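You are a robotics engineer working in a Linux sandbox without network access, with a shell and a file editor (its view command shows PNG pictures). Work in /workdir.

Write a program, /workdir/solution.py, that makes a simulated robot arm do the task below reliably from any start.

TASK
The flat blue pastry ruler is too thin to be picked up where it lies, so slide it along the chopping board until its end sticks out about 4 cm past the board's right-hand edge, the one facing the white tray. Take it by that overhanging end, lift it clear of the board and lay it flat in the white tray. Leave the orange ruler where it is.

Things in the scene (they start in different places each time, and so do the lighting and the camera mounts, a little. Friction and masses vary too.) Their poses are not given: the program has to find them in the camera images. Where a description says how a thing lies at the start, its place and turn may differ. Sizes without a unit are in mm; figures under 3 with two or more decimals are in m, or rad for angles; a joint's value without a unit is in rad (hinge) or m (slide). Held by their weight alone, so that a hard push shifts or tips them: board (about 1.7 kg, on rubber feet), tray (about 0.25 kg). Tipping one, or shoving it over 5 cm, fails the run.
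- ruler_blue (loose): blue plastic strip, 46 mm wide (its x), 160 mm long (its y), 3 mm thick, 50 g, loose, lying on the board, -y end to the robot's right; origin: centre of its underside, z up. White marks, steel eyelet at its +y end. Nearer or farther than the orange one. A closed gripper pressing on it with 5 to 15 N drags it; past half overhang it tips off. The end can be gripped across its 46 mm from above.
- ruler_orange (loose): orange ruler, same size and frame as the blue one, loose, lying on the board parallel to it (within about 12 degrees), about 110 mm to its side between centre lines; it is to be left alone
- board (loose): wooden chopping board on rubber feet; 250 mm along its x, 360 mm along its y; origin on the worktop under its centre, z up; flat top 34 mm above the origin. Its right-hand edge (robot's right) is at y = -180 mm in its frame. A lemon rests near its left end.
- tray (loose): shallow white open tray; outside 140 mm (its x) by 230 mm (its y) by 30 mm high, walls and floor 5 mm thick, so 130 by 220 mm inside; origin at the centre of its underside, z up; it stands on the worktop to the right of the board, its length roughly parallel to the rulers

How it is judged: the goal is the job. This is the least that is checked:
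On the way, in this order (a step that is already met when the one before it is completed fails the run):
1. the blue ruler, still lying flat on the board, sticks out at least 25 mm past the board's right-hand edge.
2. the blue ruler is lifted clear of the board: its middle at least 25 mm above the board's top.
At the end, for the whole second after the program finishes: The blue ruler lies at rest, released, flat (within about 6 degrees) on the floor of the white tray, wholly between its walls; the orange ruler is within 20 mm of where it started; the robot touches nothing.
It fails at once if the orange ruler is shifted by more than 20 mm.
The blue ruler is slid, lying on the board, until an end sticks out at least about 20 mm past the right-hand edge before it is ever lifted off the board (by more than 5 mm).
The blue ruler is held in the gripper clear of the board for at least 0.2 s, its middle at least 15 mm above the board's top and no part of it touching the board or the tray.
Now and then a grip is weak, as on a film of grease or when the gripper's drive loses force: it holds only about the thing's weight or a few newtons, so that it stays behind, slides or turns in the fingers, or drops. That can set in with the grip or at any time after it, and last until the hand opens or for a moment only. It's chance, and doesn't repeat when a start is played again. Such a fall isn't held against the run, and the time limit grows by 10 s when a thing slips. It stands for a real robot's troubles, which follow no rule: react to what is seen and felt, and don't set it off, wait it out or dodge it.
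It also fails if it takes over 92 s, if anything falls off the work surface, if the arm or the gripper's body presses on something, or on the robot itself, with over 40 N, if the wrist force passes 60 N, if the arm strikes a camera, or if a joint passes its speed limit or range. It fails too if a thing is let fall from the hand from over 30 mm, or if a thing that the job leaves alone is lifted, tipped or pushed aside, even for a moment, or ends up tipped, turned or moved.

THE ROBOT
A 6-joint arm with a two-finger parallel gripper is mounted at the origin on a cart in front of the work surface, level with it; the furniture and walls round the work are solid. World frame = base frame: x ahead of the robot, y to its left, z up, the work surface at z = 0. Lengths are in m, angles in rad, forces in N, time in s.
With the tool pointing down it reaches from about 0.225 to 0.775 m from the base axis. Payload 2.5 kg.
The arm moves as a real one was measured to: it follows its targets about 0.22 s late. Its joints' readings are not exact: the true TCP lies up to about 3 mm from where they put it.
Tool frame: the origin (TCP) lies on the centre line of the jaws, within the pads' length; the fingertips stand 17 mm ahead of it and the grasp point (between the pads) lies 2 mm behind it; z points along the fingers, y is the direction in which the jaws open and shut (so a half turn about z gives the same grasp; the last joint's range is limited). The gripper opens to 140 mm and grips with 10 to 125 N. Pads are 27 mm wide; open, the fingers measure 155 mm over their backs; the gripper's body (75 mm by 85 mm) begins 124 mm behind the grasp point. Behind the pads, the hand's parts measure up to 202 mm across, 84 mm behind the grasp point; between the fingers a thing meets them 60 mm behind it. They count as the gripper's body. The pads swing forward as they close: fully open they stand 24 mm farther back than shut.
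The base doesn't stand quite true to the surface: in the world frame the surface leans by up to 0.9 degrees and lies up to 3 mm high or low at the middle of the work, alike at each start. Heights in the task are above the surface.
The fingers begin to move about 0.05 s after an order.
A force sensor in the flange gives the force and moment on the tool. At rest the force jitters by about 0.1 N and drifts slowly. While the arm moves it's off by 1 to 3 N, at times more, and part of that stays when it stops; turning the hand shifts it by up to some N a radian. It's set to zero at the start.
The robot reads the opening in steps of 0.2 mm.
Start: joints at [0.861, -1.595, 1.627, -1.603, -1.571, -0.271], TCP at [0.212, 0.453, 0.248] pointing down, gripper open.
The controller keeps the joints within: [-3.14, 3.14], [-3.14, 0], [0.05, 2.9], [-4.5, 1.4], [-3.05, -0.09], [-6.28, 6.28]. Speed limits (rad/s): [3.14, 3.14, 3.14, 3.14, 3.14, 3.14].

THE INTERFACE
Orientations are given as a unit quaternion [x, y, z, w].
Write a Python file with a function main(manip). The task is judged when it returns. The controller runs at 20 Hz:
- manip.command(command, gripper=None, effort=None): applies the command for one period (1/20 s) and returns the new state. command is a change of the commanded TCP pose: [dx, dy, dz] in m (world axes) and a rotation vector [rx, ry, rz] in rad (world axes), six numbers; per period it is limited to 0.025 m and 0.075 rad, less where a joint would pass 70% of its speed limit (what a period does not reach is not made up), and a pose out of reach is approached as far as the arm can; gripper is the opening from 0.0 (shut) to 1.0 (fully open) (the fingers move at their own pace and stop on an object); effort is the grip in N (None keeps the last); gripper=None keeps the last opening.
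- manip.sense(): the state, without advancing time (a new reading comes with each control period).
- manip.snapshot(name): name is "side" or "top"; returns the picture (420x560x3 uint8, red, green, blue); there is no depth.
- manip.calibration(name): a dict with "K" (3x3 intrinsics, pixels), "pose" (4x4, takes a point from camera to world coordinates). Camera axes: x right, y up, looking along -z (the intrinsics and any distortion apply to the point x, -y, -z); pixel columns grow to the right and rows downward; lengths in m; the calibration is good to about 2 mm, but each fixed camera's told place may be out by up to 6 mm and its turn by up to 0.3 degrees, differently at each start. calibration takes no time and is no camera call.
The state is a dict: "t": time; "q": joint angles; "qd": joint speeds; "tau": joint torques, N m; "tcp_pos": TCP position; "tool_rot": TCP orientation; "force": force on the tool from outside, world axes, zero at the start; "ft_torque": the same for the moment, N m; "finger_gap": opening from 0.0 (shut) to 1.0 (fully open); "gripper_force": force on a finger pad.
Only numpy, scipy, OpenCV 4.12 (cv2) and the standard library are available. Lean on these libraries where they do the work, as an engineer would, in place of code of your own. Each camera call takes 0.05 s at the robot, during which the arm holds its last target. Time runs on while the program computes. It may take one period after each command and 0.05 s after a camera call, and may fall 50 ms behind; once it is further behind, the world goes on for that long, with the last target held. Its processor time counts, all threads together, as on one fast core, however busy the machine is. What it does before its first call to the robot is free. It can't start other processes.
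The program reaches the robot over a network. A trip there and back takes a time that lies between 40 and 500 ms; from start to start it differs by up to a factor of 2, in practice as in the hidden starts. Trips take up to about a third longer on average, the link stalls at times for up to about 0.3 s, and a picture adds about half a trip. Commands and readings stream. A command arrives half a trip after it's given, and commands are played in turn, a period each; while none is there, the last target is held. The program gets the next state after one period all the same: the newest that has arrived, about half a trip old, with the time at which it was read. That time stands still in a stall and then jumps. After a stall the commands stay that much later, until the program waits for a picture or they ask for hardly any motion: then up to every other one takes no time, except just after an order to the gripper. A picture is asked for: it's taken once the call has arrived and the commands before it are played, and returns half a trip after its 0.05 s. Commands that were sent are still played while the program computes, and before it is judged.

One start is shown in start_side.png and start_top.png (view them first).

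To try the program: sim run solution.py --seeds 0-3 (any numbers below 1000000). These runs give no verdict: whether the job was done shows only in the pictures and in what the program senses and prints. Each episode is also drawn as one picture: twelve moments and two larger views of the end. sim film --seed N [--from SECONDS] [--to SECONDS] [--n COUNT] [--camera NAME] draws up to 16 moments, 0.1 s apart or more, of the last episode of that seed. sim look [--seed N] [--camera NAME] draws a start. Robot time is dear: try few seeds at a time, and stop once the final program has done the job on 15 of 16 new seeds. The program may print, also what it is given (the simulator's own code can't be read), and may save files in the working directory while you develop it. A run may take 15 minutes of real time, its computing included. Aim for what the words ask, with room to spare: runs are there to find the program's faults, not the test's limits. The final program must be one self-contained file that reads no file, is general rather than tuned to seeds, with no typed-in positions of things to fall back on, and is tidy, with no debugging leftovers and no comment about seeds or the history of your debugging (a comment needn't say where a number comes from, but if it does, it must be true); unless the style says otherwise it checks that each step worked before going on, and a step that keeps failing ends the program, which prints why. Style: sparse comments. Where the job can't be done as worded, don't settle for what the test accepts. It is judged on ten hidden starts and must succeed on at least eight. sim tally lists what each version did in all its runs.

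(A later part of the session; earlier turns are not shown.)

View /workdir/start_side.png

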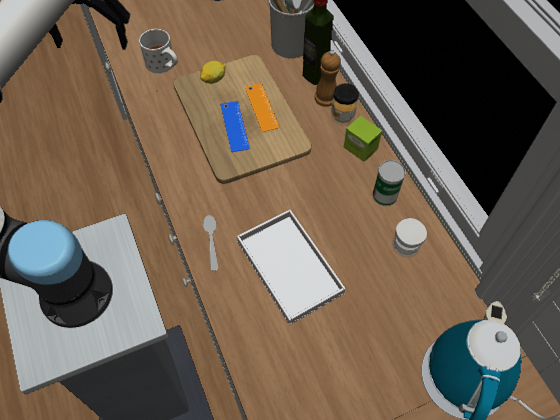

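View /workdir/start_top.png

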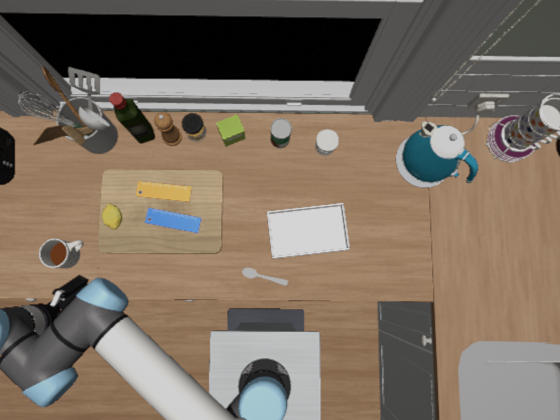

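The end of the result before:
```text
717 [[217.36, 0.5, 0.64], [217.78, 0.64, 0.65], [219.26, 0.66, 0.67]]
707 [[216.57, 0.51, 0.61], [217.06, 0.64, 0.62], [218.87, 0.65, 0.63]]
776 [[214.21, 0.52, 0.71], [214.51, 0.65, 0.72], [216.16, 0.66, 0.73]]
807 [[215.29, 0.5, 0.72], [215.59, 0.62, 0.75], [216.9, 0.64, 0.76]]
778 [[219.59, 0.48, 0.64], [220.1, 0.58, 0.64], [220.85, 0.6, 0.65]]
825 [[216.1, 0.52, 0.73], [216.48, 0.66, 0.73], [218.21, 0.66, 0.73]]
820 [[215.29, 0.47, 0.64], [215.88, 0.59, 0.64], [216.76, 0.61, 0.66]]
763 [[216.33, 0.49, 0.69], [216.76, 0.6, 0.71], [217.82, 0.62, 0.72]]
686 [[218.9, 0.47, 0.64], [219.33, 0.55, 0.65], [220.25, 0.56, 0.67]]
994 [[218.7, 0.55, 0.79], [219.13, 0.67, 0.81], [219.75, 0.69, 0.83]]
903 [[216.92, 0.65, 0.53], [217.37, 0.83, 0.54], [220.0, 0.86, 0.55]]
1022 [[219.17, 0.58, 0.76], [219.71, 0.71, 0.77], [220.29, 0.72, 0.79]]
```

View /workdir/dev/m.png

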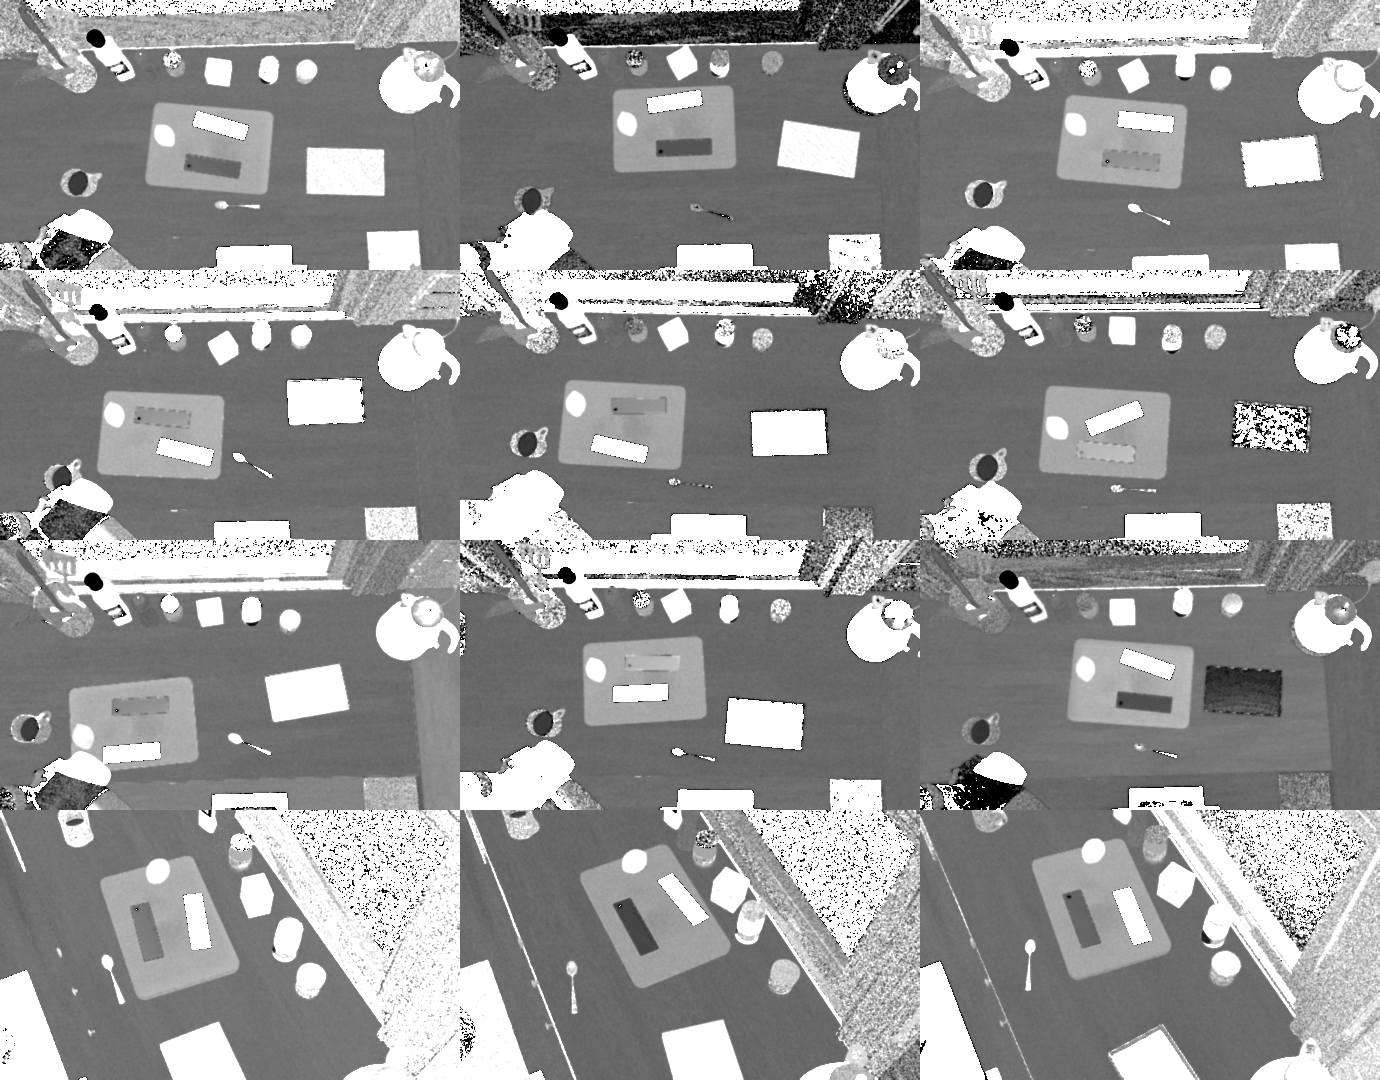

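```bash
cd /workdir; cat > dev/base.py <<'E'
"""Slide the blue ruler over the board's edge, take it by that end and lay it in the tray."""
import cv2
import numpy as np
from scipy.optimize import least_squares
from scipy.spatial.transform import Rotation

cv2.setNumThreads(1)

RULER = np.array([0.046, 0.160, 0.003])
BOARD = np.array([0.250, 0.360, 0.034])
TRAY = np.array([0.140, 0.230, 0.030])
TRAY_WALL = 0.005
BOARD_FEET = 0.008

DT = 0.05
TIP = 0.017
MAX_GAP = 0.140
UP = np.array([0.0, 0.0, 1.0])
JAWS_ACROSS = Rotation.from_matrix([[0, 1, 0], [1, 0, 0], [0, 0, -1]])

MAP_X, MAP_Y, MAP_CELL = (0.20, 0.82), (-0.68, 0.62), 0.0015


class Failure(Exception):
    pass


class Pose:
    """Centre of a thing's underside, and its orientation."""

    def __init__(self, pos, yaw, pitch=0.0, roll=0.0):
        self.pos = np.array(pos, float)
        self.yaw, self.pitch, self.roll = yaw, pitch, roll
        self.rot = Rotation.from_euler("ZXY", [yaw, pitch, roll])

    def world(self, local):
        return self.pos + self.rot.apply(local)

    def local(self, world):
        return self.rot.apply(world - self.pos, inverse=True)


# ---------------------------------------------------------------- vision

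class Camera:
    """Resamples pictures onto a level grid at the height of the board's top."""

    def __init__(self, name, calibration):
        self.name = name
        self.K = np.array(calibration["K"])
        pose = np.array(calibration["pose"])
        self.rot, self.told = pose[:3, :3], pose[:3, 3]
        self.shift = np.zeros(3)
        x, y = np.meshgrid(np.arange(*MAP_X, MAP_CELL), np.arange(*MAP_Y, MAP_CELL))
        self.grid = np.dstack([x, y, np.full_like(x, BOARD[2])])
        self.pixels = self.project(self.grid).astype(np.float32)

    def project(self, points):
        p = ((points - self.told - self.shift) @ self.rot * [1, -1, -1]) @ self.K.T
        return p[..., :2] / p[..., 2:]

    def overhead(self, picture):
        return cv2.remap(picture.astype(np.float32) / 255, self.pixels, None, cv2.INTER_LINEAR)

    def rays(self, cells):
        xy = cells * MAP_CELL + [MAP_X[0], MAP_Y[0]]
        return np.column_stack([xy, np.full(len(xy), BOARD[2])]) - self.told

    def hit(self, rays, z):
        origin = self.told + self.shift
        return origin + rays * (z - origin[2]) / rays[..., 2:]


def outlines(mask, opening):
    kernel = cv2.getStructuringElement(cv2.MORPH_ELLIPSE, (opening, opening))
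    mask = cv2.morphologyEx(mask.astype(np.uint8), cv2.MORPH_OPEN, kernel)
    found, _ = cv2.findContours(mask, cv2.RETR_EXTERNAL, cv2.CHAIN_APPROX_NONE)
    return [c[:, 0].astype(np.float32) for c in found]


def best_outline(candidates, size, tolerance):
    def mismatch(cells):
        sides = np.sort(cv2.minAreaRect(cells)[1]) * MAP_CELL
        return np.abs(sides / size[:2] - 1).max()

    best = min(candidates, key=mismatch, default=None)
    return best if best is not None and mismatch(best) < tolerance else None


def ruler_outline(image):
    hue, sat, val = cv2.split(cv2.cvtColor(image, cv2.COLOR_RGB2HSV))
    core = (hue > 209) & (hue < 240) & (sat > 0.42) & (val > 0.2)
    cells = best_outline([c for c in outlines(core, 5) if cv2.contourArea(c) > 300], RULER, 0.85)
    if cells is None:
        return None
    # The edge lies halfway between the ruler's colour and that of its surroundings.
    inside = cv2.fillConvexPoly(np.zeros(core.shape, np.uint8), cv2.convexHull(cells).astype(int), 1)
    near = cv2.dilate(inside, np.ones((9, 9))) > 0
    ring = (cv2.dilate(inside, np.ones((15, 15))) > 0) & ~near
    blue = image[..., 2] - image[..., 0]
    level = (np.median(blue[inside > 0]) + np.median(blue[ring])) / 2
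    return max(outlines(near & (blue > level), 3), key=cv2.contourArea)


def board_outline(image):
    hue, sat, _ = cv2.split(cv2.cvtColor(cv2.GaussianBlur(image, (0, 0), 1), cv2.COLOR_RGB2HSV))
    wood = (hue > 10) & (hue < 55) & (sat > 0.22)
    worktop = np.median(hue[wood])
    board = np.median(hue[wood & (hue > worktop + 5)])
    return best_outline(outlines(wood & (hue > (worktop + board) / 2), 5), BOARD, 0.25)


def tray_outline(image):
    _, sat, val = cv2.split(cv2.cvtColor(image, cv2.COLOR_RGB2HSV))
    wood = np.median(sat)
    floor = best_outline(outlines((sat < wood / 2) & (val > np.median(val)), 21), TRAY - 0.01, 0.25)
    if floor is None:
        return None
    inside = cv2.fillConvexPoly(np.zeros(sat.shape, np.uint8), cv2.convexHull(floor).astype(int), 1)
    near = cv2.dilate(inside, np.ones((29, 29))) > 0
    level = (wood + np.median(sat[inside > 0])) / 2
    return max(outlines(near & (sat < level), 7), key=cv2.contourArea)


def fit_box(views, size, z, tilt=False):
    """Fits a box's silhouette to (camera, outline) pairs; returns the pose and the misfit.

    The underside is held level at height z unless tilt is set.
    """
    views = [(cam, cam.rays(cells[::3])) for cam, cells in views]

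    def pose(p):
        return Pose([p[0], p[1], p[3]], p[2], p[4], p[5]) if tilt else Pose([p[0], p[1], z], p[2])

    def residual(p):
        box, out = pose(p), []
        for cam, rays in views:
            origin, d = box.local(cam.told + cam.shift), box.rot.apply(rays, inverse=True)
            faces = [origin[:2] + d[:, :2] * (h - origin[2]) / d[:, 2:] for h in (0, size[2])]
            out.append(np.min([(np.abs(f) - size[:2] / 2).max(1) for f in faces], 0))
        return np.concatenate(out)

    cam, rays = views[0]
    corners = cv2.boxPoints(cv2.minAreaRect(cam.hit(rays, z + size[2])[:, :2].astype(np.float32)))
    axis = max(corners[1] - corners[0], corners[2] - corners[1], key=np.linalg.norm)
    axis = axis * np.copysign(1, axis[1])
    start = [*corners.mean(0), np.arctan2(-axis[0], axis[1])] + ([z, 0, 0] if tilt else [])
    fit = least_squares(residual, np.array(start, float), loss="soft_l1", f_scale=0.001,
                        x_scale=[0.01, 0.01, 0.1, 0.01, 0.1, 0.1][:len(start)], max_nfev=40)
    return pose(fit.x), float(np.median(np.abs(fit.fun)))


# ---------------------------------------------------------------- motion

class Arm:
    def __init__(self, manip):
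        self.manip = manip
        self.state = manip.sense()
        self.pos = np.array(self.state["tcp_pos"], float)
        self.rot = Rotation.from_quat(self.state["tool_rot"])
        self.fresh = True

    @property
    def tcp(self):
        return np.array(self.state["tcp_pos"])

    @property
    def force(self):
        return np.array(self.state["force"])

    @property
    def gap(self):
        return self.state["finger_gap"] * MAX_GAP

    def step(self, pos=None, rot=None, **grip):
        pos = self.pos if pos is None else pos
        rot = self.rot if rot is None else rot
        before = self.state["t"]
        self.state = self.manip.command(np.r_[pos - self.pos, (rot * self.rot.inv()).as_rotvec()], **grip)
        self.pos, self.rot, self.fresh = np.array(pos), rot, self.state["t"] > before

    def path(self, pos, rot=None, speed=0.25):
        """Poses along a straight line, one a period, starting and stopping gently."""
        p0, r0 = self.pos, self.rot
        turn = np.zeros(3) if rot is None else (rot * r0.inv()).as_rotvec()
        length = np.linalg.norm(pos - p0)
        n = int(max(length / speed, np.linalg.norm(turn) / 0.7, np.sqrt(length / 0.25)) / DT) + 2
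        for s in (1 - np.cos(np.linspace(0, np.pi, n + 1)[1:])) / 2:
            yield p0 + s * (pos - p0), Rotation.from_rotvec(s * turn) * r0

    def move(self, pos, rot=None, speed=0.25):
        for p, r in self.path(pos, rot, speed):
            self.step(p, r)

    def settle(self):
        for _ in range(40):
            self.step()
            if np.linalg.norm(self.tcp - self.pos) < 0.002 and np.abs(self.state["qd"]).max() < 0.006:
                return

    def mean_force(self, n=4):
        readings = []
        while len(readings) < n:
            self.step()
            if self.fresh:
                readings.append(self.force)
        return np.mean(readings, 0)

    def order_gap(self, gap, effort=None):
        self.step(gripper=gap / MAX_GAP, effort=effort)
E
cat > dev/tv.py <<'E'
import sys,pickle,glob,time; sys.path.insert(0,"dev")
from base import *
def f(p): return "%.1f %.1f %.1f yaw %.1f p %.1f r %.1f"%(*(p.pos*1e3),*np.degrees([p.yaw,p.pitch,p.roll]))
def go(cam,pic):
    t=time.time(); im=cam.overhead(pic); o=[]
    for fn,size,z in((ruler_outline,RULER,.034),(board_outline,BOARD-[0,0,BOARD_FEET],BOARD_FEET),(tray_outline,TRAY,0)):
        c=fn(im)
        if c is None: o.append("NONE"); continue
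        p,e=fit_box([(cam,c)],size,z); o.append(f(p)[:-12]+" e%.1f"%(e*1e3))
    print(cam.name," | ".join(o),"%.2f"%(time.time()-t))
for fn in sorted(glob.glob("dev/p_*.pkl")):
    d=pickle.load(open(fn,"rb"))
    for n in("top","side"): go(Camera(n,d[n+"_c"]),d[n])
cam=Camera("top",d["top_c"])
for i in range(4,16): go(cam,cv2.imread(f"pics/look_{i}.png")[...,::-1])
cam=Camera("side",d["side_c"])
for i in range(1,4): go(cam,cv2.imread(f"pics/look_{i}.png")[...,::-1])
E
python3 dev/tv.py
```

```text
top 578.3 216.0 34.0 yaw -20.0 e1.4 | 504.2 198.9 8.0 yaw -8.1 e1.3 | 510.6 -289.1 0.0 yaw -10.1 e0.8 0.12
side 568.8 218.4 34.0 yaw -19.9 e1.2 | 495.6 205.7 8.0 yaw -8.1 e2.0 | 502.2 -287.1 0.0 yaw -10.0 e1.6 0.11
top 563.0 76.3 34.0 yaw 13.2 e1.4 | 512.6 123.6 8.0 yaw 7.0 e2.8 | 556.6 -225.0 0.0 yaw 5.1 e1.4 0.12
side 568.4 64.7 34.0 yaw 12.7 e1.6 | 517.3 117.6 8.0 yaw 7.0 e3.6 | 560.8 -237.3 0.0 yaw 4.9 e1.5 0.14
top 545.5 82.3 34.0 yaw -17.2 e2.0 | 480.2 111.5 8.0 yaw -6.1 e5.1 | 405.9 -277.9 0.0 yaw -2.2 e2.2 0.13
top 616.2 98.5 34.0 yaw 8.3 e2.1 | 538.1 100.1 8.0 yaw 0.4 e4.7 | 471.5 -320.1 0.0 yaw -10.2 e2.3 0.14
top 556.5 64.9 34.0 yaw -7.6 e1.6 | 500.6 132.9 8.0 yaw -6.3 e2.6 | 436.3 -327.6 0.0 yaw 4.8 e1.2 0.10
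top 384.0 182.9 34.0 yaw -14.6 e1.6 | 434.9 252.2 8.0 yaw -3.6 e5.4 | 525.6 -224.9 0.0 yaw 1.3 e3.2 0.12
top 394.6 256.7 34.0 yaw -14.1 e1.6 | 465.2 250.6 8.0 yaw -4.6 e4.5 | 433.4 -233.5 0.0 yaw 0.4 e2.2 0.14
top 480.2 156.1 34.0 yaw 20.6 e0.8 | 441.3 183.1 8.0 yaw -4.7 e0.7 | 449.1 -297.5 0.0 yaw -6.2 e1.2 0.11
top 299.2 334.3 34.0 yaw 3.6 e1.4 | 386.7 333.8 8.0 yaw 2.4 e8.1 | 462.1 -168.3 0.0 yaw 8.9 e2.5 0.14
top 466.9 198.2 34.0 yaw 1.1 e1.6 | 504.5 188.0 8.0 yaw 1.3 e6.1 | 373.5 -159.4 0.0 yaw -6.2 e1.8 0.11
top 549.1 60.4 34.0 yaw -20.8 e2.2 | 495.2 109.9 8.0 yaw -5.9 e6.0 | 467.3 -215.5 0.0 yaw -5.0 e3.1 0.21
top 418.6 260.7 34.0 yaw -18.6 e1.3 | 462.1 284.0 8.0 yaw -9.6 e3.3 | 393.7 -344.7 0.0 yaw 8.3 e0.8 0.13
top 575.4 180.9 34.0 yaw -3.7 e2.2 | 520.6 199.3 8.0 yaw -6.5 e5.7 | 402.0 -172.1 0.0 yaw 0.4 e2.5 0.11
top 572.9 145.9 34.0 yaw -0.6 e1.4 | 523.0 179.6 8.0 yaw -3.6 e2.7 | 477.6 -310.8 0.0 yaw -5.2 e0.9 0.12
side 533.4 32.8 34.0 yaw -17.5 e1.6 | 472.2 76.8 8.0 yaw -7.5 e4.6 | 395.2 -318.5 0.0 yaw -3.0 e2.4 0.11
side 617.4 69.6 34.0 yaw 6.9 e2.4 | 540.9 79.2 8.0 yaw -1.5 e5.3 | 469.0 -342.9 0.0 yaw -11.4 e2.2 0.12
side 572.6 34.0 34.0 yaw -7.6 e1.9 | 519.2 111.9 8.0 yaw -7.1 e4.1 | 454.2 -352.8 0.0 yaw 4.6 e2.2 0.12
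```

```bash
cd /workdir; cat > dev/tv2.py <<'E'
import sys,pickle,glob,time; sys.path.insert(0,"dev")
from base import *
for fn in sorted(glob.glob("dev/p_*.pkl")):
  d=pickle.load(open(fn,"rb"))
  for n in("top","side"):
    cam=Camera(n,d[n+"_c"]); im=cam.overhead(d[n])
    for fn,size,z in((ruler_outline,RULER,.034),(board_outline,BOARD-[0,0,BOARD_FEET],BOARD_FEET),(tray_outline,TRAY,0)):
        c=fn(im); p,e=fit_box([(cam,c)],size,z)
        L=p.local(cam.hit(cam.rays(c),z+size[2]))[:,:2]*1e3; h=size*500
        o=[np.median(L[(s*L[:,a]>h[a]*.7)&(abs(L[:,1-a])<h[1-a]*.6),a]) for a in(0,1) for s in(-1,1)]
        print(n,fn.__name__,np.round(o,1))
E
python3 dev/tv2.py
```

```text
top ruler_outline [-21.9  21.6 -79.5  78.6]
top board_outline [-124.7  123.6 -180.1  179. ]
top tray_outline [ -73.4   69.2 -114.3  117. ]
side ruler_outline [-22.1  21.9 -80.9  78.5]
side board_outline [-124.5  123.  -195.3  174. ]
side tray_outline [ -73.    68.5 -120.7  113.6]
top ruler_outline [-22.2  21.6 -78.6  78.6]
top board_outline [-124.1  122.2 -178.1  177.9]
top tray_outline [ -72.7   68.7 -113.6  116.1]
side ruler_outline [-22.8  21.4 -79.9  78.2]
side board_outline [-126.3  122.  -190.4  172.4]
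side tray_outline [ -76.5   68.6 -119.9  113.5]
```

```bash
cd /workdir; sed -i 's/(np.abs(f) - size\[:2\] \/ 2).max(1) for f in faces\], 0))/(np.abs(f) - size[:2] \/ 2).max(1) for f in faces], 0) + MAP_CELL \/ 2)/' dev/base.py
cat > dev/rec.py <<'E'

class Rec:
    def __init__(s,m): s.m=m; s.log=[]; s.pics=[]; s.cal={n:m.calibration(n) for n in("top","side")}; s.p=np.array(m.sense()["tcp_pos"])
    def command(s,c,gripper=None,effort=None):
        st=s.m.command(c,gripper=gripper,effort=effort); s.p=s.p+np.array(c[:3]); s.log.append(dict(st,cmd=s.p,g=gripper)); return st
    def sense(s): return s.m.sense()
    def calibration(s,n): return s.m.calibration(n)
    def snapshot(s,n):
        im=s.m.snapshot(n); s.pics.append((n,im,s.m.sense())); return im
_main=main
def main(m):
    import pickle,time
    r=Rec(m)
    try: _main(r)
    finally:
        fn="/workdir/dev/log_%05d.pkl"%int(abs(r.cal["top"]["pose"][0,3]*1e7)%1e5)
        pickle.dump(dict(log=r.log,pics=r.pics,cal=r.cal),open(fn,"wb")); print(fn)
E
cat > dev/e1.py <<'E'
def main(manip):
    arm=Arm(manip)
    cams=[Camera(n,manip.calibration(n)) for n in("top","side")]
    arm.order_gap(0,40)
    ims=[c.overhead(manip.snapshot(c.name)) for c in cams]
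    rs=[fit_box([(c,ruler_outline(i))],RULER,.034)[0] for c,i in zip(cams,ims)]
    mid=(rs[0].pos+rs[1].pos)/2
    for c,r in zip(cams,rs): c.shift=mid-r.pos
    board=fit_box([(cams[0],board_outline(ims[0]))],BOARD-[0,0,.014],.014)[0]
    ruler=Pose(mid,(rs[0].yaw+rs[1].yaw)/2)
    R=ruler.rot*JAWS_ACROSS
    arm.move(mid+UP*.18,R); arm.move(mid+UP*(.003+TIP+.014)); arm.settle()
    f0=arm.mean_force(); print("f0",f0,arm.state["t"])
    for i in range(200):
        arm.step(arm.pos-UP*.003*DT)
        if (arm.force-f0)[2]>1.5: break
    print("touch",arm.state["t"],arm.pos,arm.tcp)
    for i in range(20): arm.step()
    manip.snapshot("side");manip.snapshot("top")
    for k in range(3):
        fz=(arm.mean_force()-f0)[2]; print(fz,arm.pos[2],arm.tcp[2])
        arm.step(arm.pos+UP*np.clip((fz-9)/20000,-.0005,.001))
        for i in range(14): arm.step()
    L=board.local(mid); goal=board.world([L[0],-.14,L[2]])
    p0=arm.pos.copy(); dz=0
    for p,r in arm.path(p0+goal-mid,board.rot*JAWS_ACROSS,.03):
        dz+=((arm.force-f0)[2]-9)*.0001*DT
        arm.step(p+UP*dz,r)
    for i in range(15): arm.step()
    manip.snapshot("side")
    arm.move(arm.pos+UP*.012); arm.settle(); manip.snapshot("side")
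    arm.move(arm.pos+UP*.15); arm.settle(); manip.snapshot("side")
    arm.move(np.array([.2,.45,.25])); arm.settle()
    ims=[c.overhead(manip.snapshot(c.name)) for c in cams]
    for c,i in zip(cams,ims):
        r=fit_box([(c,ruler_outline(i))],RULER,.034)[0]; print(board.local(r.pos),L,r.yaw-board.yaw)
E
cat dev/base.py dev/e1.py dev/rec.py > dev/run.py; sim run dev/run.py --seeds 0
```

```text
seed 0: ran (28.81 s, 0.06 s of it while the program computed)
  peaks (forces smoothed over 0.04 s; joint_speed as a share of its limit): {'wrist_N': 19.27, 'joint_speed': 0.26}
  printed:
    f0 [-1.02937003  0.55147175  0.20957561] 4.3917
    touch 8.4917 [0.57353224 0.21699181 0.0557    ] [0.57355456 0.2169927  0.05712857]
    17.653528817454994 0.05570000000000022 0.05681614180853042
    12.20701877908099 0.05613267644087297 0.05691720445126088
    10.23153369292322 0.05629302737982702 0.05695430093127397
    [ 0.06995833 -0.1395203   0.02      ] [0.07107651 0.02730957 0.02      ] -0.009094113896016387
    [ 0.07036848 -0.1395784   0.02      ] [0.07107651 0.02730957 0.02      ] -0.007626864439625375
    /workdir/dev/log_61345.pkl
seed 0 drawn, picture: /workdir/pics/film_3_0.png
1 run
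```

```bash
cd /workdir; cat > dev/plot.py <<'E'
import sys,pickle,numpy as np,matplotlib; matplotlib.use("Agg"); import matplotlib.pyplot as P
d=pickle.load(open(sys.argv[1],"rb")); L=d["log"]
a,b=(float(sys.argv[2]),float(sys.argv[3])) if len(sys.argv)>2 else (0,999)
L=[l for l in L if a<=l["t"]<=b]
g=lambda k:np.array([l[k] for l in L]); t=g("t")
f,ax=P.subplots(5,1,figsize=(14,12),sharex=True)
ax[0].plot(t,g("force"),'.-');ax[1].plot(t,g("tcp_pos")[:,2]*1e3,t,g("cmd")[:,2]*1e3);ax[1].set_ylim(g("cmd")[:,2].min()*1e3-1,g("cmd")[:,2].min()*1e3+(float(sys.argv[4]) if len(sys.argv)>4 else 80))
ax[2].plot(t,g("tcp_pos")[:,:2]);ax[3].plot(t,g("ft_torque"));ax[4].plot(t,g("finger_gap")*140,t,g("gripper_force"))
for x in ax:x.grid()
P.tight_layout();P.savefig("dev/plot.png",dpi=90)
E
python3 dev/plot.py dev/log_61345.pkl 3 22 8; python3 -c "
import pickle,cv2,numpy as np
d=pickle.load(open('dev/log_61345.pkl','rb'))
P=[p[1] for p in d['pics']]
I=[cv2.resize(P[i][40:260,170:390],None,fx=3,fy=3,interpolation=cv2.INTER_CUBIC) for i in (2,4,5,6)]
cv2.imwrite('dev/m.png',np.vstack([np.hstack(I[:2]),np.hstack(I[2:])])[...,::-1])"
```

View /workdir/dev/m.png

View /workdir/pics/film_3_0.png

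```text
Traceback (most recent call last):
  File "/workdir/dev/plot.py", line 1, in <module>
    import sys,pickle,numpy as np,matplotlib; matplotlib.use("Agg"); import matplotlib.pyplot as P
    ^^^^^^^^^^^^^^^^^^^^^^^^^^^^^^^^^^^^^^^^
ModuleNotFoundError: No module named 'matplotlib'
```

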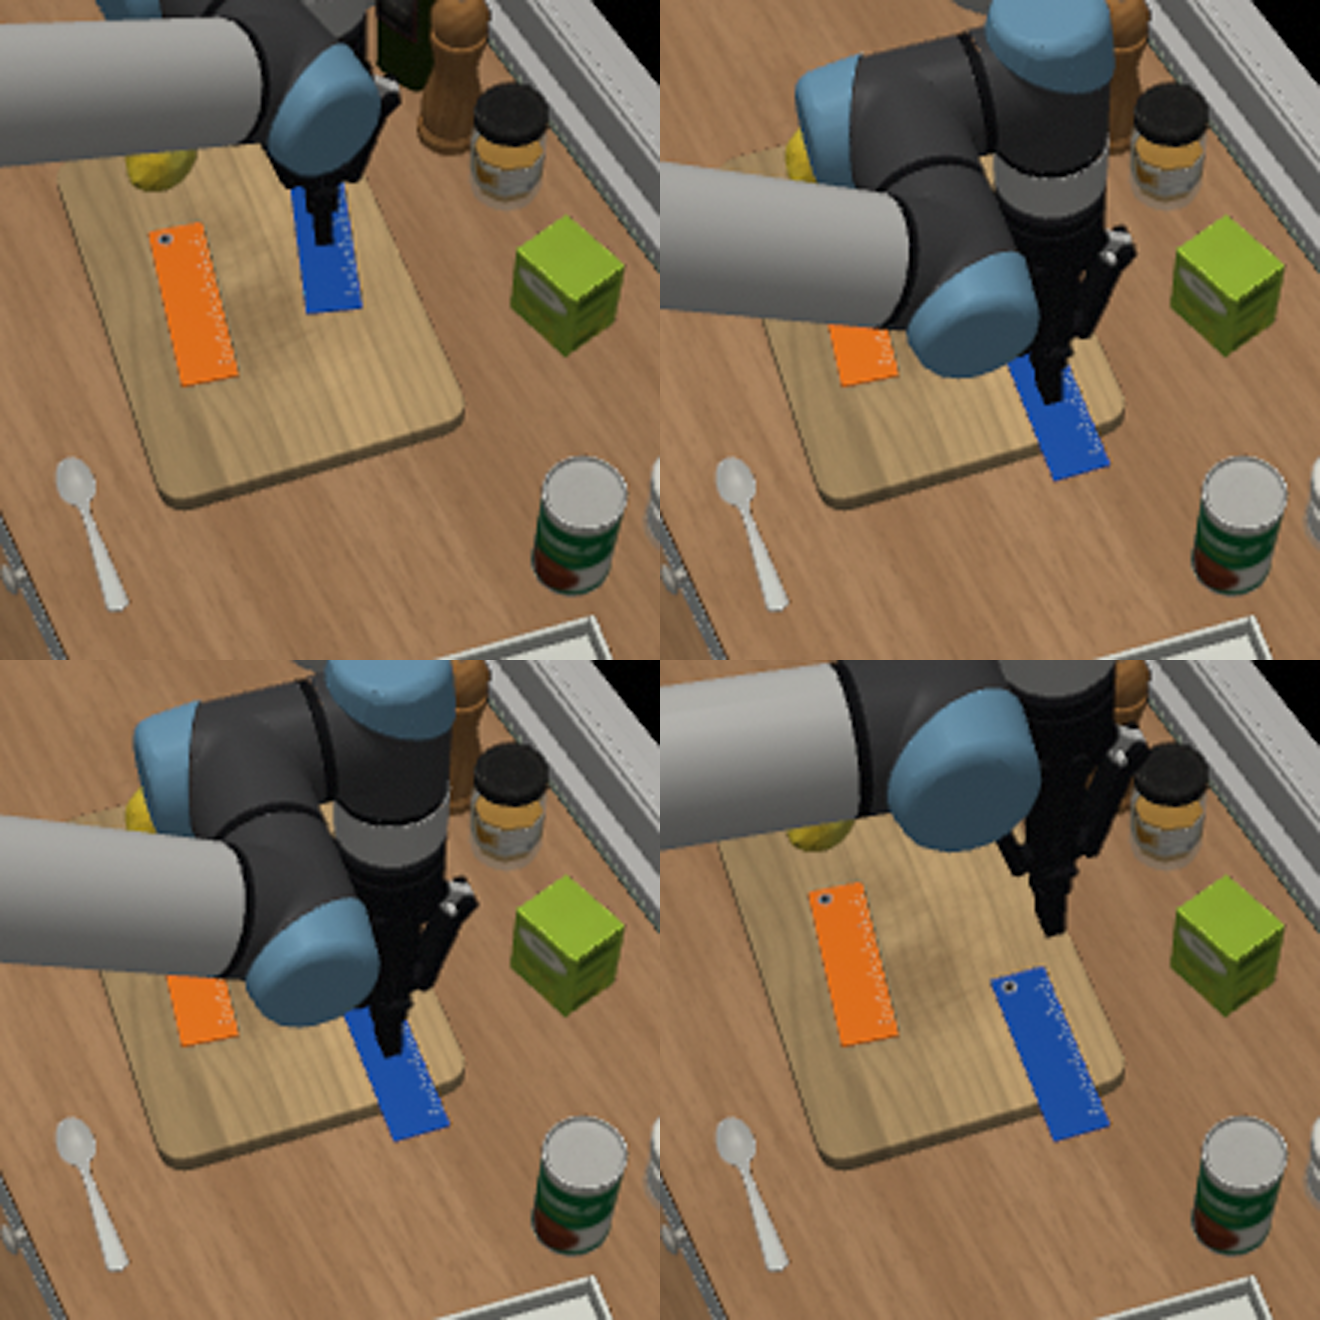

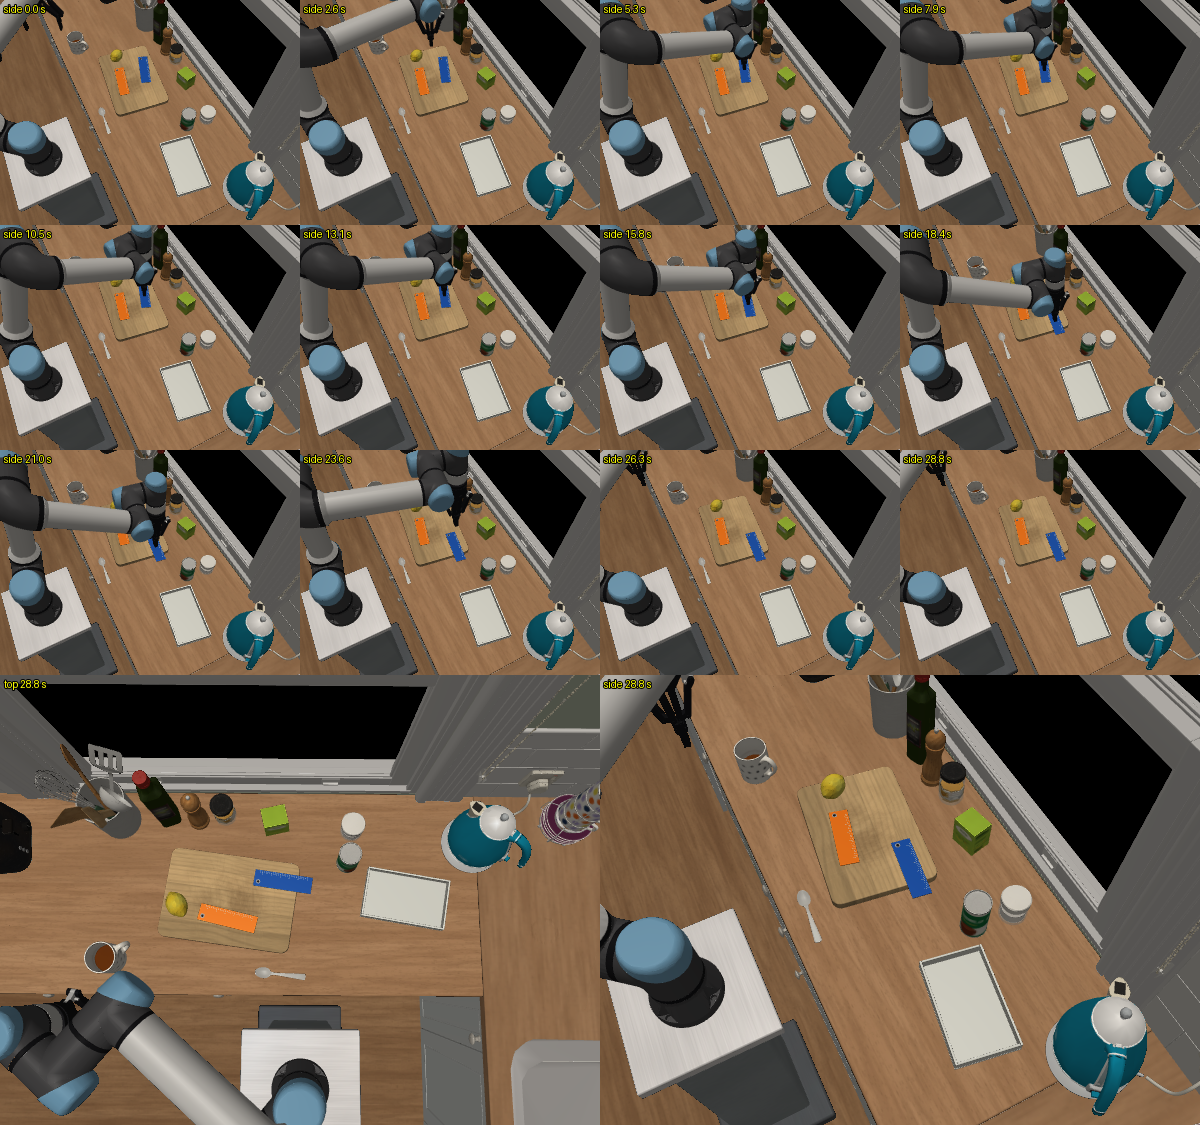

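```bash
cd /workdir; cat > dev/plot.py <<'E'
import sys,pickle,numpy as np,cv2
d=pickle.load(open(sys.argv[1],"rb")); L=d["log"]
a,b=(float(sys.argv[2]),float(sys.argv[3])) if len(sys.argv)>2 else (0,999)
L=[l for l in L if a<=l["t"]<=b]
g=lambda k:np.array([l[k] for l in L]); t=g("t")
def panel(name,Y,span=None):
    W,H=1400,230; im=np.full((H,W,3),255,np.uint8); lo,hi=Y.min(),Y.max()+1e-9
    if span: hi=lo+span
    X=lambda v:60+(v-t[0])/(t[-1]-t[0])*(W-70); V=lambda v:H-20-(v-lo)/(hi-lo)*(H-35)
    for v in np.linspace(lo,hi,6): cv2.line(im,(60,int(V(v))),(W,int(V(v))),(220,)*3); cv2.putText(im,"%.3g"%v,(0,int(V(v))),0,.4,(0,0,0))
    for v in np.arange(np.ceil(t[0]),t[-1],1 if t[-1]-t[0]<45 else 2): cv2.line(im,(int(X(v)),0),(int(X(v)),H-20),(220,)*3); cv2.putText(im,"%d"%v,(int(X(v)),H-5),0,.4,(0,0,0))
    for y,c in zip(Y.T,[(0,0,255),(0,160,0),(255,0,0)]): cv2.polylines(im,[np.c_[X(t),np.clip(V(y),-5,H+5)].astype(np.int32)],False,c,1,cv2.LINE_AA)
    cv2.putText(im,name,(70,12),0,.5,(0,0,0)); return im
cv2.imwrite("dev/plot.png",np.vstack([panel("F",g("force")),panel("z",np.c_[g("tcp_pos")[:,2],g("cmd")[:,2]]*1e3,float(sys.argv[4]) if len(sys.argv)>4 else None),panel("xy",g("tcp_pos")[:,:2]),panel("M",g("ft_torque")),panel("gap,gf",np.c_[g("finger_gap")*140,g("gripper_force")])]))
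E
python3 dev/plot.py dev/log_61345.pkl 0 29 8; python3 -c "
import pickle,numpy as np
np.set_printoptions(precision=4,suppress=True)
d=pickle.load(open('dev/log_61345.pkl','rb'))
for l in d['log'][::8]:
  if l['t']<8 or l['t']>20: print(round(l['t'],2),l['force'],l['ft_torque'],l['tcp_pos']-l['cmd'])"
```

View /workdir/dev/plot.png

```text
0.0 [0. 0. 0.] [-0.     -0.0006  0.0003] [0. 0. 0.]
1.15 [-0.2684  0.2003 -0.2166] [0.0298 0.0546 0.0026] [-0.0415  0.0271  0.0039]
1.55 [-1.2576  1.199  -0.1317] [ 0.0699  0.1101 -0.0081] [-0.1116  0.0734  0.0106]
1.95 [ 0.3305  0.8211 -0.727 ] [ 0.0491  0.0425 -0.0016] [-0.1343  0.0899  0.0129]
2.36 [-1.4552  0.6845 -0.6677] [-0.0144  0.0036  0.0036] [-0.0932  0.0631  0.0093]
2.76 [ 0.1897  0.7943 -0.9093] [-0.055  -0.0665  0.0024] [-0.0203  0.014   0.0211]
3.15 [-0.787   0.146   0.5106] [0.0008 0.0306 0.0089] [-0.0004  0.0006  0.1016]
3.55 [-0.8498 -0.2851 -1.1044] [0.0145 0.0393 0.0094] [0.0009 0.0001 0.0437]
3.96 [-1.3184  0.3878  0.0652] [0.0166 0.0478 0.0042] [-0.     -0.      0.0019]
4.35 [-1.0358  0.4513  0.1565] [ 0.0256  0.0353 -0.0051] [-0.  0.  0.]
4.76 [-1.0417  0.5451 -0.1685] [0.0169 0.0375 0.0036] [ 0.    -0.     0.001]
5.16 [-1.6016  0.1823 -0.1675] [0.0095 0.0452 0.0064] [ 0.     -0.      0.0013]
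5.54 [-1.0569 -0.0355 -0.1419] [0.0112 0.0336 0.0074] [-0.     -0.      0.0014]
5.94 [-0.9036  0.1551 -0.1556] [0.0071 0.0288 0.0057] [ 0.     -0.      0.0014]
6.36 [-0.7746  0.3876 -0.2179] [0.0045 0.0239 0.0066] [0.     0.     0.0013]
6.76 [-1.1012  0.5827  0.2034] [0.0292 0.0313 0.0031] [ 0.     -0.      0.0013]
7.15 [-1.4318  0.6075  0.0666] [0.0164 0.0445 0.002 ] [-0.     -0.      0.0014]
7.55 [-0.7813  0.5257  0.1348] [ 0.0182  0.026  -0.0064] [-0.     -0.      0.0014]
7.94 [-0.5408  0.7196 -0.0345] [0.0135 0.0149 0.0059] [ 0.     -0.      0.0014]
20.3 [-2.9129  0.4105 -0.5569] [-0.0148  0.1103  0.0135] [ 0.0002  0.0002 -0.0109]
20.7 [-2.611   0.4762 -0.7906] [0.012  0.0838 0.0048] [ 0.    -0.    -0.001]
21.49 [-3.1073  0.5375 -0.3576] [0.014  0.1055 0.003 ] [-0.     -0.     -0.0112]
21.89 [-2.8683 -0.3756 -1.6995] [-0.003   0.0944  0.0116] [-0.0002  0.     -0.0994]
22.3 [-2.3527  0.7445 -0.2564] [-0.0052  0.077   0.0163] [ 0.0012 -0.0002 -0.057 ]
22.69 [-3.0622  0.1364 -0.165 ] [0.0052 0.0978 0.0055] [ 0.0003 -0.     -0.0036]
23.49 [-2.6413  0.4551 -0.2924] [0.0106 0.0939 0.0013] [ 0.0004 -0.0005 -0.    ]
23.91 [-2.3317 -0.2895 -0.5218] [-0.0419  0.0529  0.0099] [ 0.0335 -0.0381 -0.0032]
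24.31 [-2.9274 -0.0693  0.0659] [0.0688 0.1622 0.0145] [ 0.0816 -0.0923 -0.0076]
24.68 [-2.8185  0.0763  0.1852] [-0.0945  0.0071  0.0076] [ 0.145  -0.1643 -0.0137]
25.09 [-2.2891  0.1703 -0.7317] [-0.0179  0.0752  0.0071] [ 0.1451 -0.1618 -0.0134]
25.5 [-2.5662  0.3542 -0.5173] [0.0408 0.1345 0.0108] [ 0.0953 -0.1051 -0.0088]
25.9 [-2.9763  0.5775 -0.7605] [0.0489 0.1289 0.015 ] [ 0.0277 -0.03   -0.0024]
26.3 [-2.8873  0.3039 -1.0246] [0.0195 0.1189 0.0194] [ 0.0016 -0.0018 -0.0002]
```

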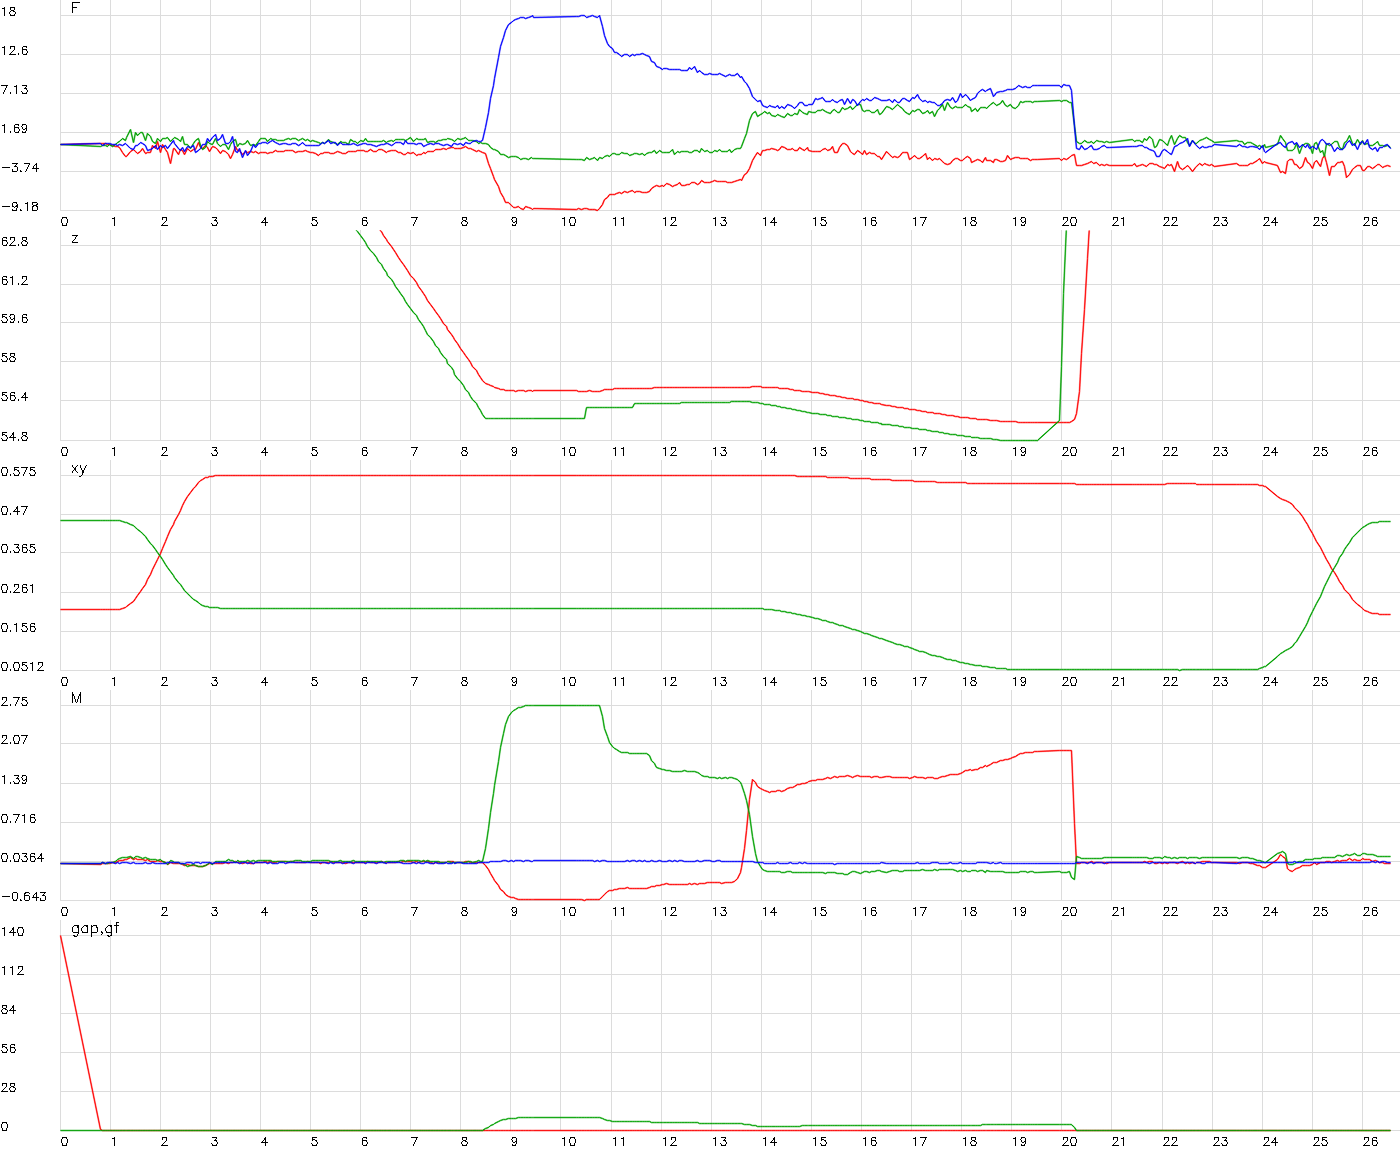

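```bash
cd /workdir; cat > dev/e2.py <<'E'
def setback(gap):
    lean=np.arcsin(gap/0.2-0.049)
    return 0.1*(0.9988-np.cos(lean))
def touch(arm,lowest,lead=0.0012,thr=2.5):
    arm.settle(); f0=arm.mean_force()
    while arm.tcp[2]>lowest:
        arm.step(np.r_[arm.pos[:2],max(arm.pos[2]-0.005*DT,arm.tcp[2]-lead)])
        if (arm.force-f0)[2]>thr: break
    z=arm.tcp[2]; arm.step(np.r_[arm.pos[:2],z]); print("touch",z,arm.state["t"])
    return z,f0
def find_tip(cam,image,near,z):
    cells=np.argwhere(image.max(2)<0.2)[:,::-1]
    L=near.local(cam.hit(cam.rays(cells),z))
    L=L[(abs(L[:,0])<.025)&(abs(L[:,1])<.04)]
    front=np.percentile(L[:,1],0.5); row=L[L[:,1]<front+.004]
    print(len(L),len(row),front,np.ptp(row[:,0]))
    return near.world([row[:,0].mean(),front+.0135,0])
def main(manip):
    arm=Arm(manip)
    cams=[Camera(n,manip.calibration(n)) for n in("top","side")]
    arm.order_gap(0,40)
    ims=[c.overhead(manip.snapshot(c.name)) for c in cams]
    rs=[fit_box([(c,ruler_outline(i))],RULER,.034)[0] for c,i in zip(cams,ims)]
    mid=(rs[0].pos+rs[1].pos)/2
    for c,r in zip(cams,rs): c.shift=mid-r.pos; print(c.shift)
    board=fit_box([(cams[0],board_outline(ims[0]))],BOARD-[0,0,.014],.014)[0]
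    tray=fit_box([(cams[0],tray_outline(ims[0]))],TRAY,0)[0]
    ruler=Pose(mid,(rs[0].yaw+rs[1].yaw)/2)
    R=ruler.rot*JAWS_ACROSS
    arm.move(mid+UP*.18,R); arm.move(mid+UP*(.003+TIP+.010))
    z,f0=touch(arm,0.04)
    d=.0005
    def press(p,r):
        nonlocal d
        if arm.fresh: d=np.clip(d+(8-(arm.force-f0)[2])*.00004*DT,0,.0015)
        arm.step(np.r_[p[:2],arm.tcp[2]-d],r)
    for i in range(15): press(arm.pos,arm.rot)
    manip.snapshot("side")
    L=board.local(mid); goal=board.world([np.clip(L[0],-.075,.075),-.14,L[2]])
    for p,r in arm.path(arm.pos+goal-mid,board.rot*JAWS_ACROSS,.03): press(p,r)
    for i in range(12): press(arm.pos,arm.rot)
    im=cams[1].overhead(manip.snapshot("side"))
    tip=find_tip(cams[1],im,Pose(goal,board.yaw),.037)
    off=np.r_[arm.tcp[:2]-tip[:2],arm.tcp[2]-TIP-.037]; print("off",off)
    def look(z):
        arm.move(np.r_[arm.pos[:2],.2]); arm.move(np.array([.15,.48,.25]),speed=.3); arm.settle()
        v=[(c,ruler_outline(c.overhead(manip.snapshot(c.name)))) for c in cams]
        r,e=fit_box(v,RULER,z,True); print("free",r.pos,np.degrees([r.yaw,r.pitch,r.roll]),e)
        r,e=fit_box(v,RULER,z); print("flat",r.pos,np.degrees(r.yaw),e,board.local(r.pos),tray.local(r.pos)); return r
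    r=look(.034)
    g=r.world([0,-.06,-.005])+off+UP*(TIP-setback(.046))
    arm.order_gap(.07); arm.move(g+UP*.14,r.rot*JAWS_ACROSS); arm.move(g+UP*.012); arm.move(g,speed=.01); arm.settle()
    manip.snapshot("side")
    arm.order_gap(0,40)
    for i in range(20): arm.step()
    print(arm.gap,arm.state["gripper_force"])
    arm.move(g+UP*.05,speed=.06); arm.settle(); manip.snapshot("side"); manip.snapshot("top")
    arm.move(np.array([.6,.04,arm.pos[2]]),JAWS_ACROSS,.15); arm.move(np.array([.6,.04,.028]))
    z,_=touch(arm,0); arm.move(arm.pos+UP*.0005); arm.order_gap(.064)
    for i in range(15): arm.step()
    z2,_=touch(arm,0); print(z2-z,setback(.046)-setback(.064),arm.gap)
    r=look(0)
    g=np.r_[(r.pos+off)[:2],z+.0003]
    arm.move(g+UP*.14,r.rot*JAWS_ACROSS); arm.move(g+UP*.008); touch(arm,0)
    arm.move(arm.pos+UP*(setback(.064)-setback(.046)+.0004)); arm.settle(); arm.order_gap(0,40)
    for i in range(20): arm.step()
    print(arm.gap,arm.state["gripper_force"],arm.force)
    arm.move(g+UP*.08,speed=.06); arm.settle(); print(arm.gap); manip.snapshot("side"); manip.snapshot("top")
    arm.move(np.r_[(tray.pos+off)[:2],arm.pos[2]],tray.rot*JAWS_ACROSS,.15);arm.settle(); manip.snapshot("side"); manip.snapshot("top")
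    arm.move(np.r_[arm.pos[:2],.03]); touch(arm,0); arm.order_gap(.064)
    for i in range(15): arm.step()
    look(.005)
E
cat dev/base.py dev/e2.py dev/rec.py > dev/run.py; sim run dev/run.py --seeds 8
```

```text
seed 8: ran (75.0 s, 0.05 s of it while the program computed)
  peaks (forces smoothed over 0.04 s; joint_speed as a share of its limit): {'wrist_N': 19.57, 'joint_speed': 0.43}
  printed:
    [ 0.00061674 -0.00010952  0.        ]
    [-0.00061674  0.00010952  0.        ]
    touch 0.05716973125679313 7.4333
    526 26 -0.014831825540114823 0.012152395839599208
    off [0.00116705 0.00252327 0.00196392]
    free [0.34491014 0.1869221  0.03278634] [ 4.15828895 -0.4022253  -0.02924633] 0.0004268643722989552
    flat [0.3448022  0.18644764 0.034     ] 4.198674769417073 0.00045064910225581993 [-0.07532139 -0.1396999   0.02      ] [-0.08998356  0.38351797  0.034     ]
    0.043245 41.36073074361775
    touch 0.017790586892658083 35.5583
    touch 0.015327143600861811 38.5333
    -0.002463443291796272 -0.0020903748561440835 0.064015
    free [ 0.59948973  0.09734112 -0.00158936] [-0.1881473  -0.35497213  3.2374078 ] 0.00018996555988889182
    flat [0.59909634 0.0968475  0.        ] -0.11486970563697894 0.0004788060335959826 [ 0.17189962 -0.24728927 -0.014     ] [0.14858528 0.25790505 0.        ]
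    touch 0.015804834687909147 52.9833
    0.042935 39.70145766797941 [ 3.37254579 -1.05150109  3.68086631]
    0.042935
    touch 0.02120957252312075 67.5583
    free [ 4.88910417e-01 -1.78806975e-01  4.80128797e-04] [8.43319501 0.07414807 8.34511535] 0.0006576076458967093
    flat [ 0.48812508 -0.17994575  0.005     ] 8.403100354496493 0.0009725555181640088 [ 0.04138205 -0.51542038 -0.009     ] [-0.00144228  0.0001826   0.005     ]
    /workdir/dev/log_13883.pkl
seed 8 drawn, picture: /workdir/pics/film_4_8.png
1 run
```

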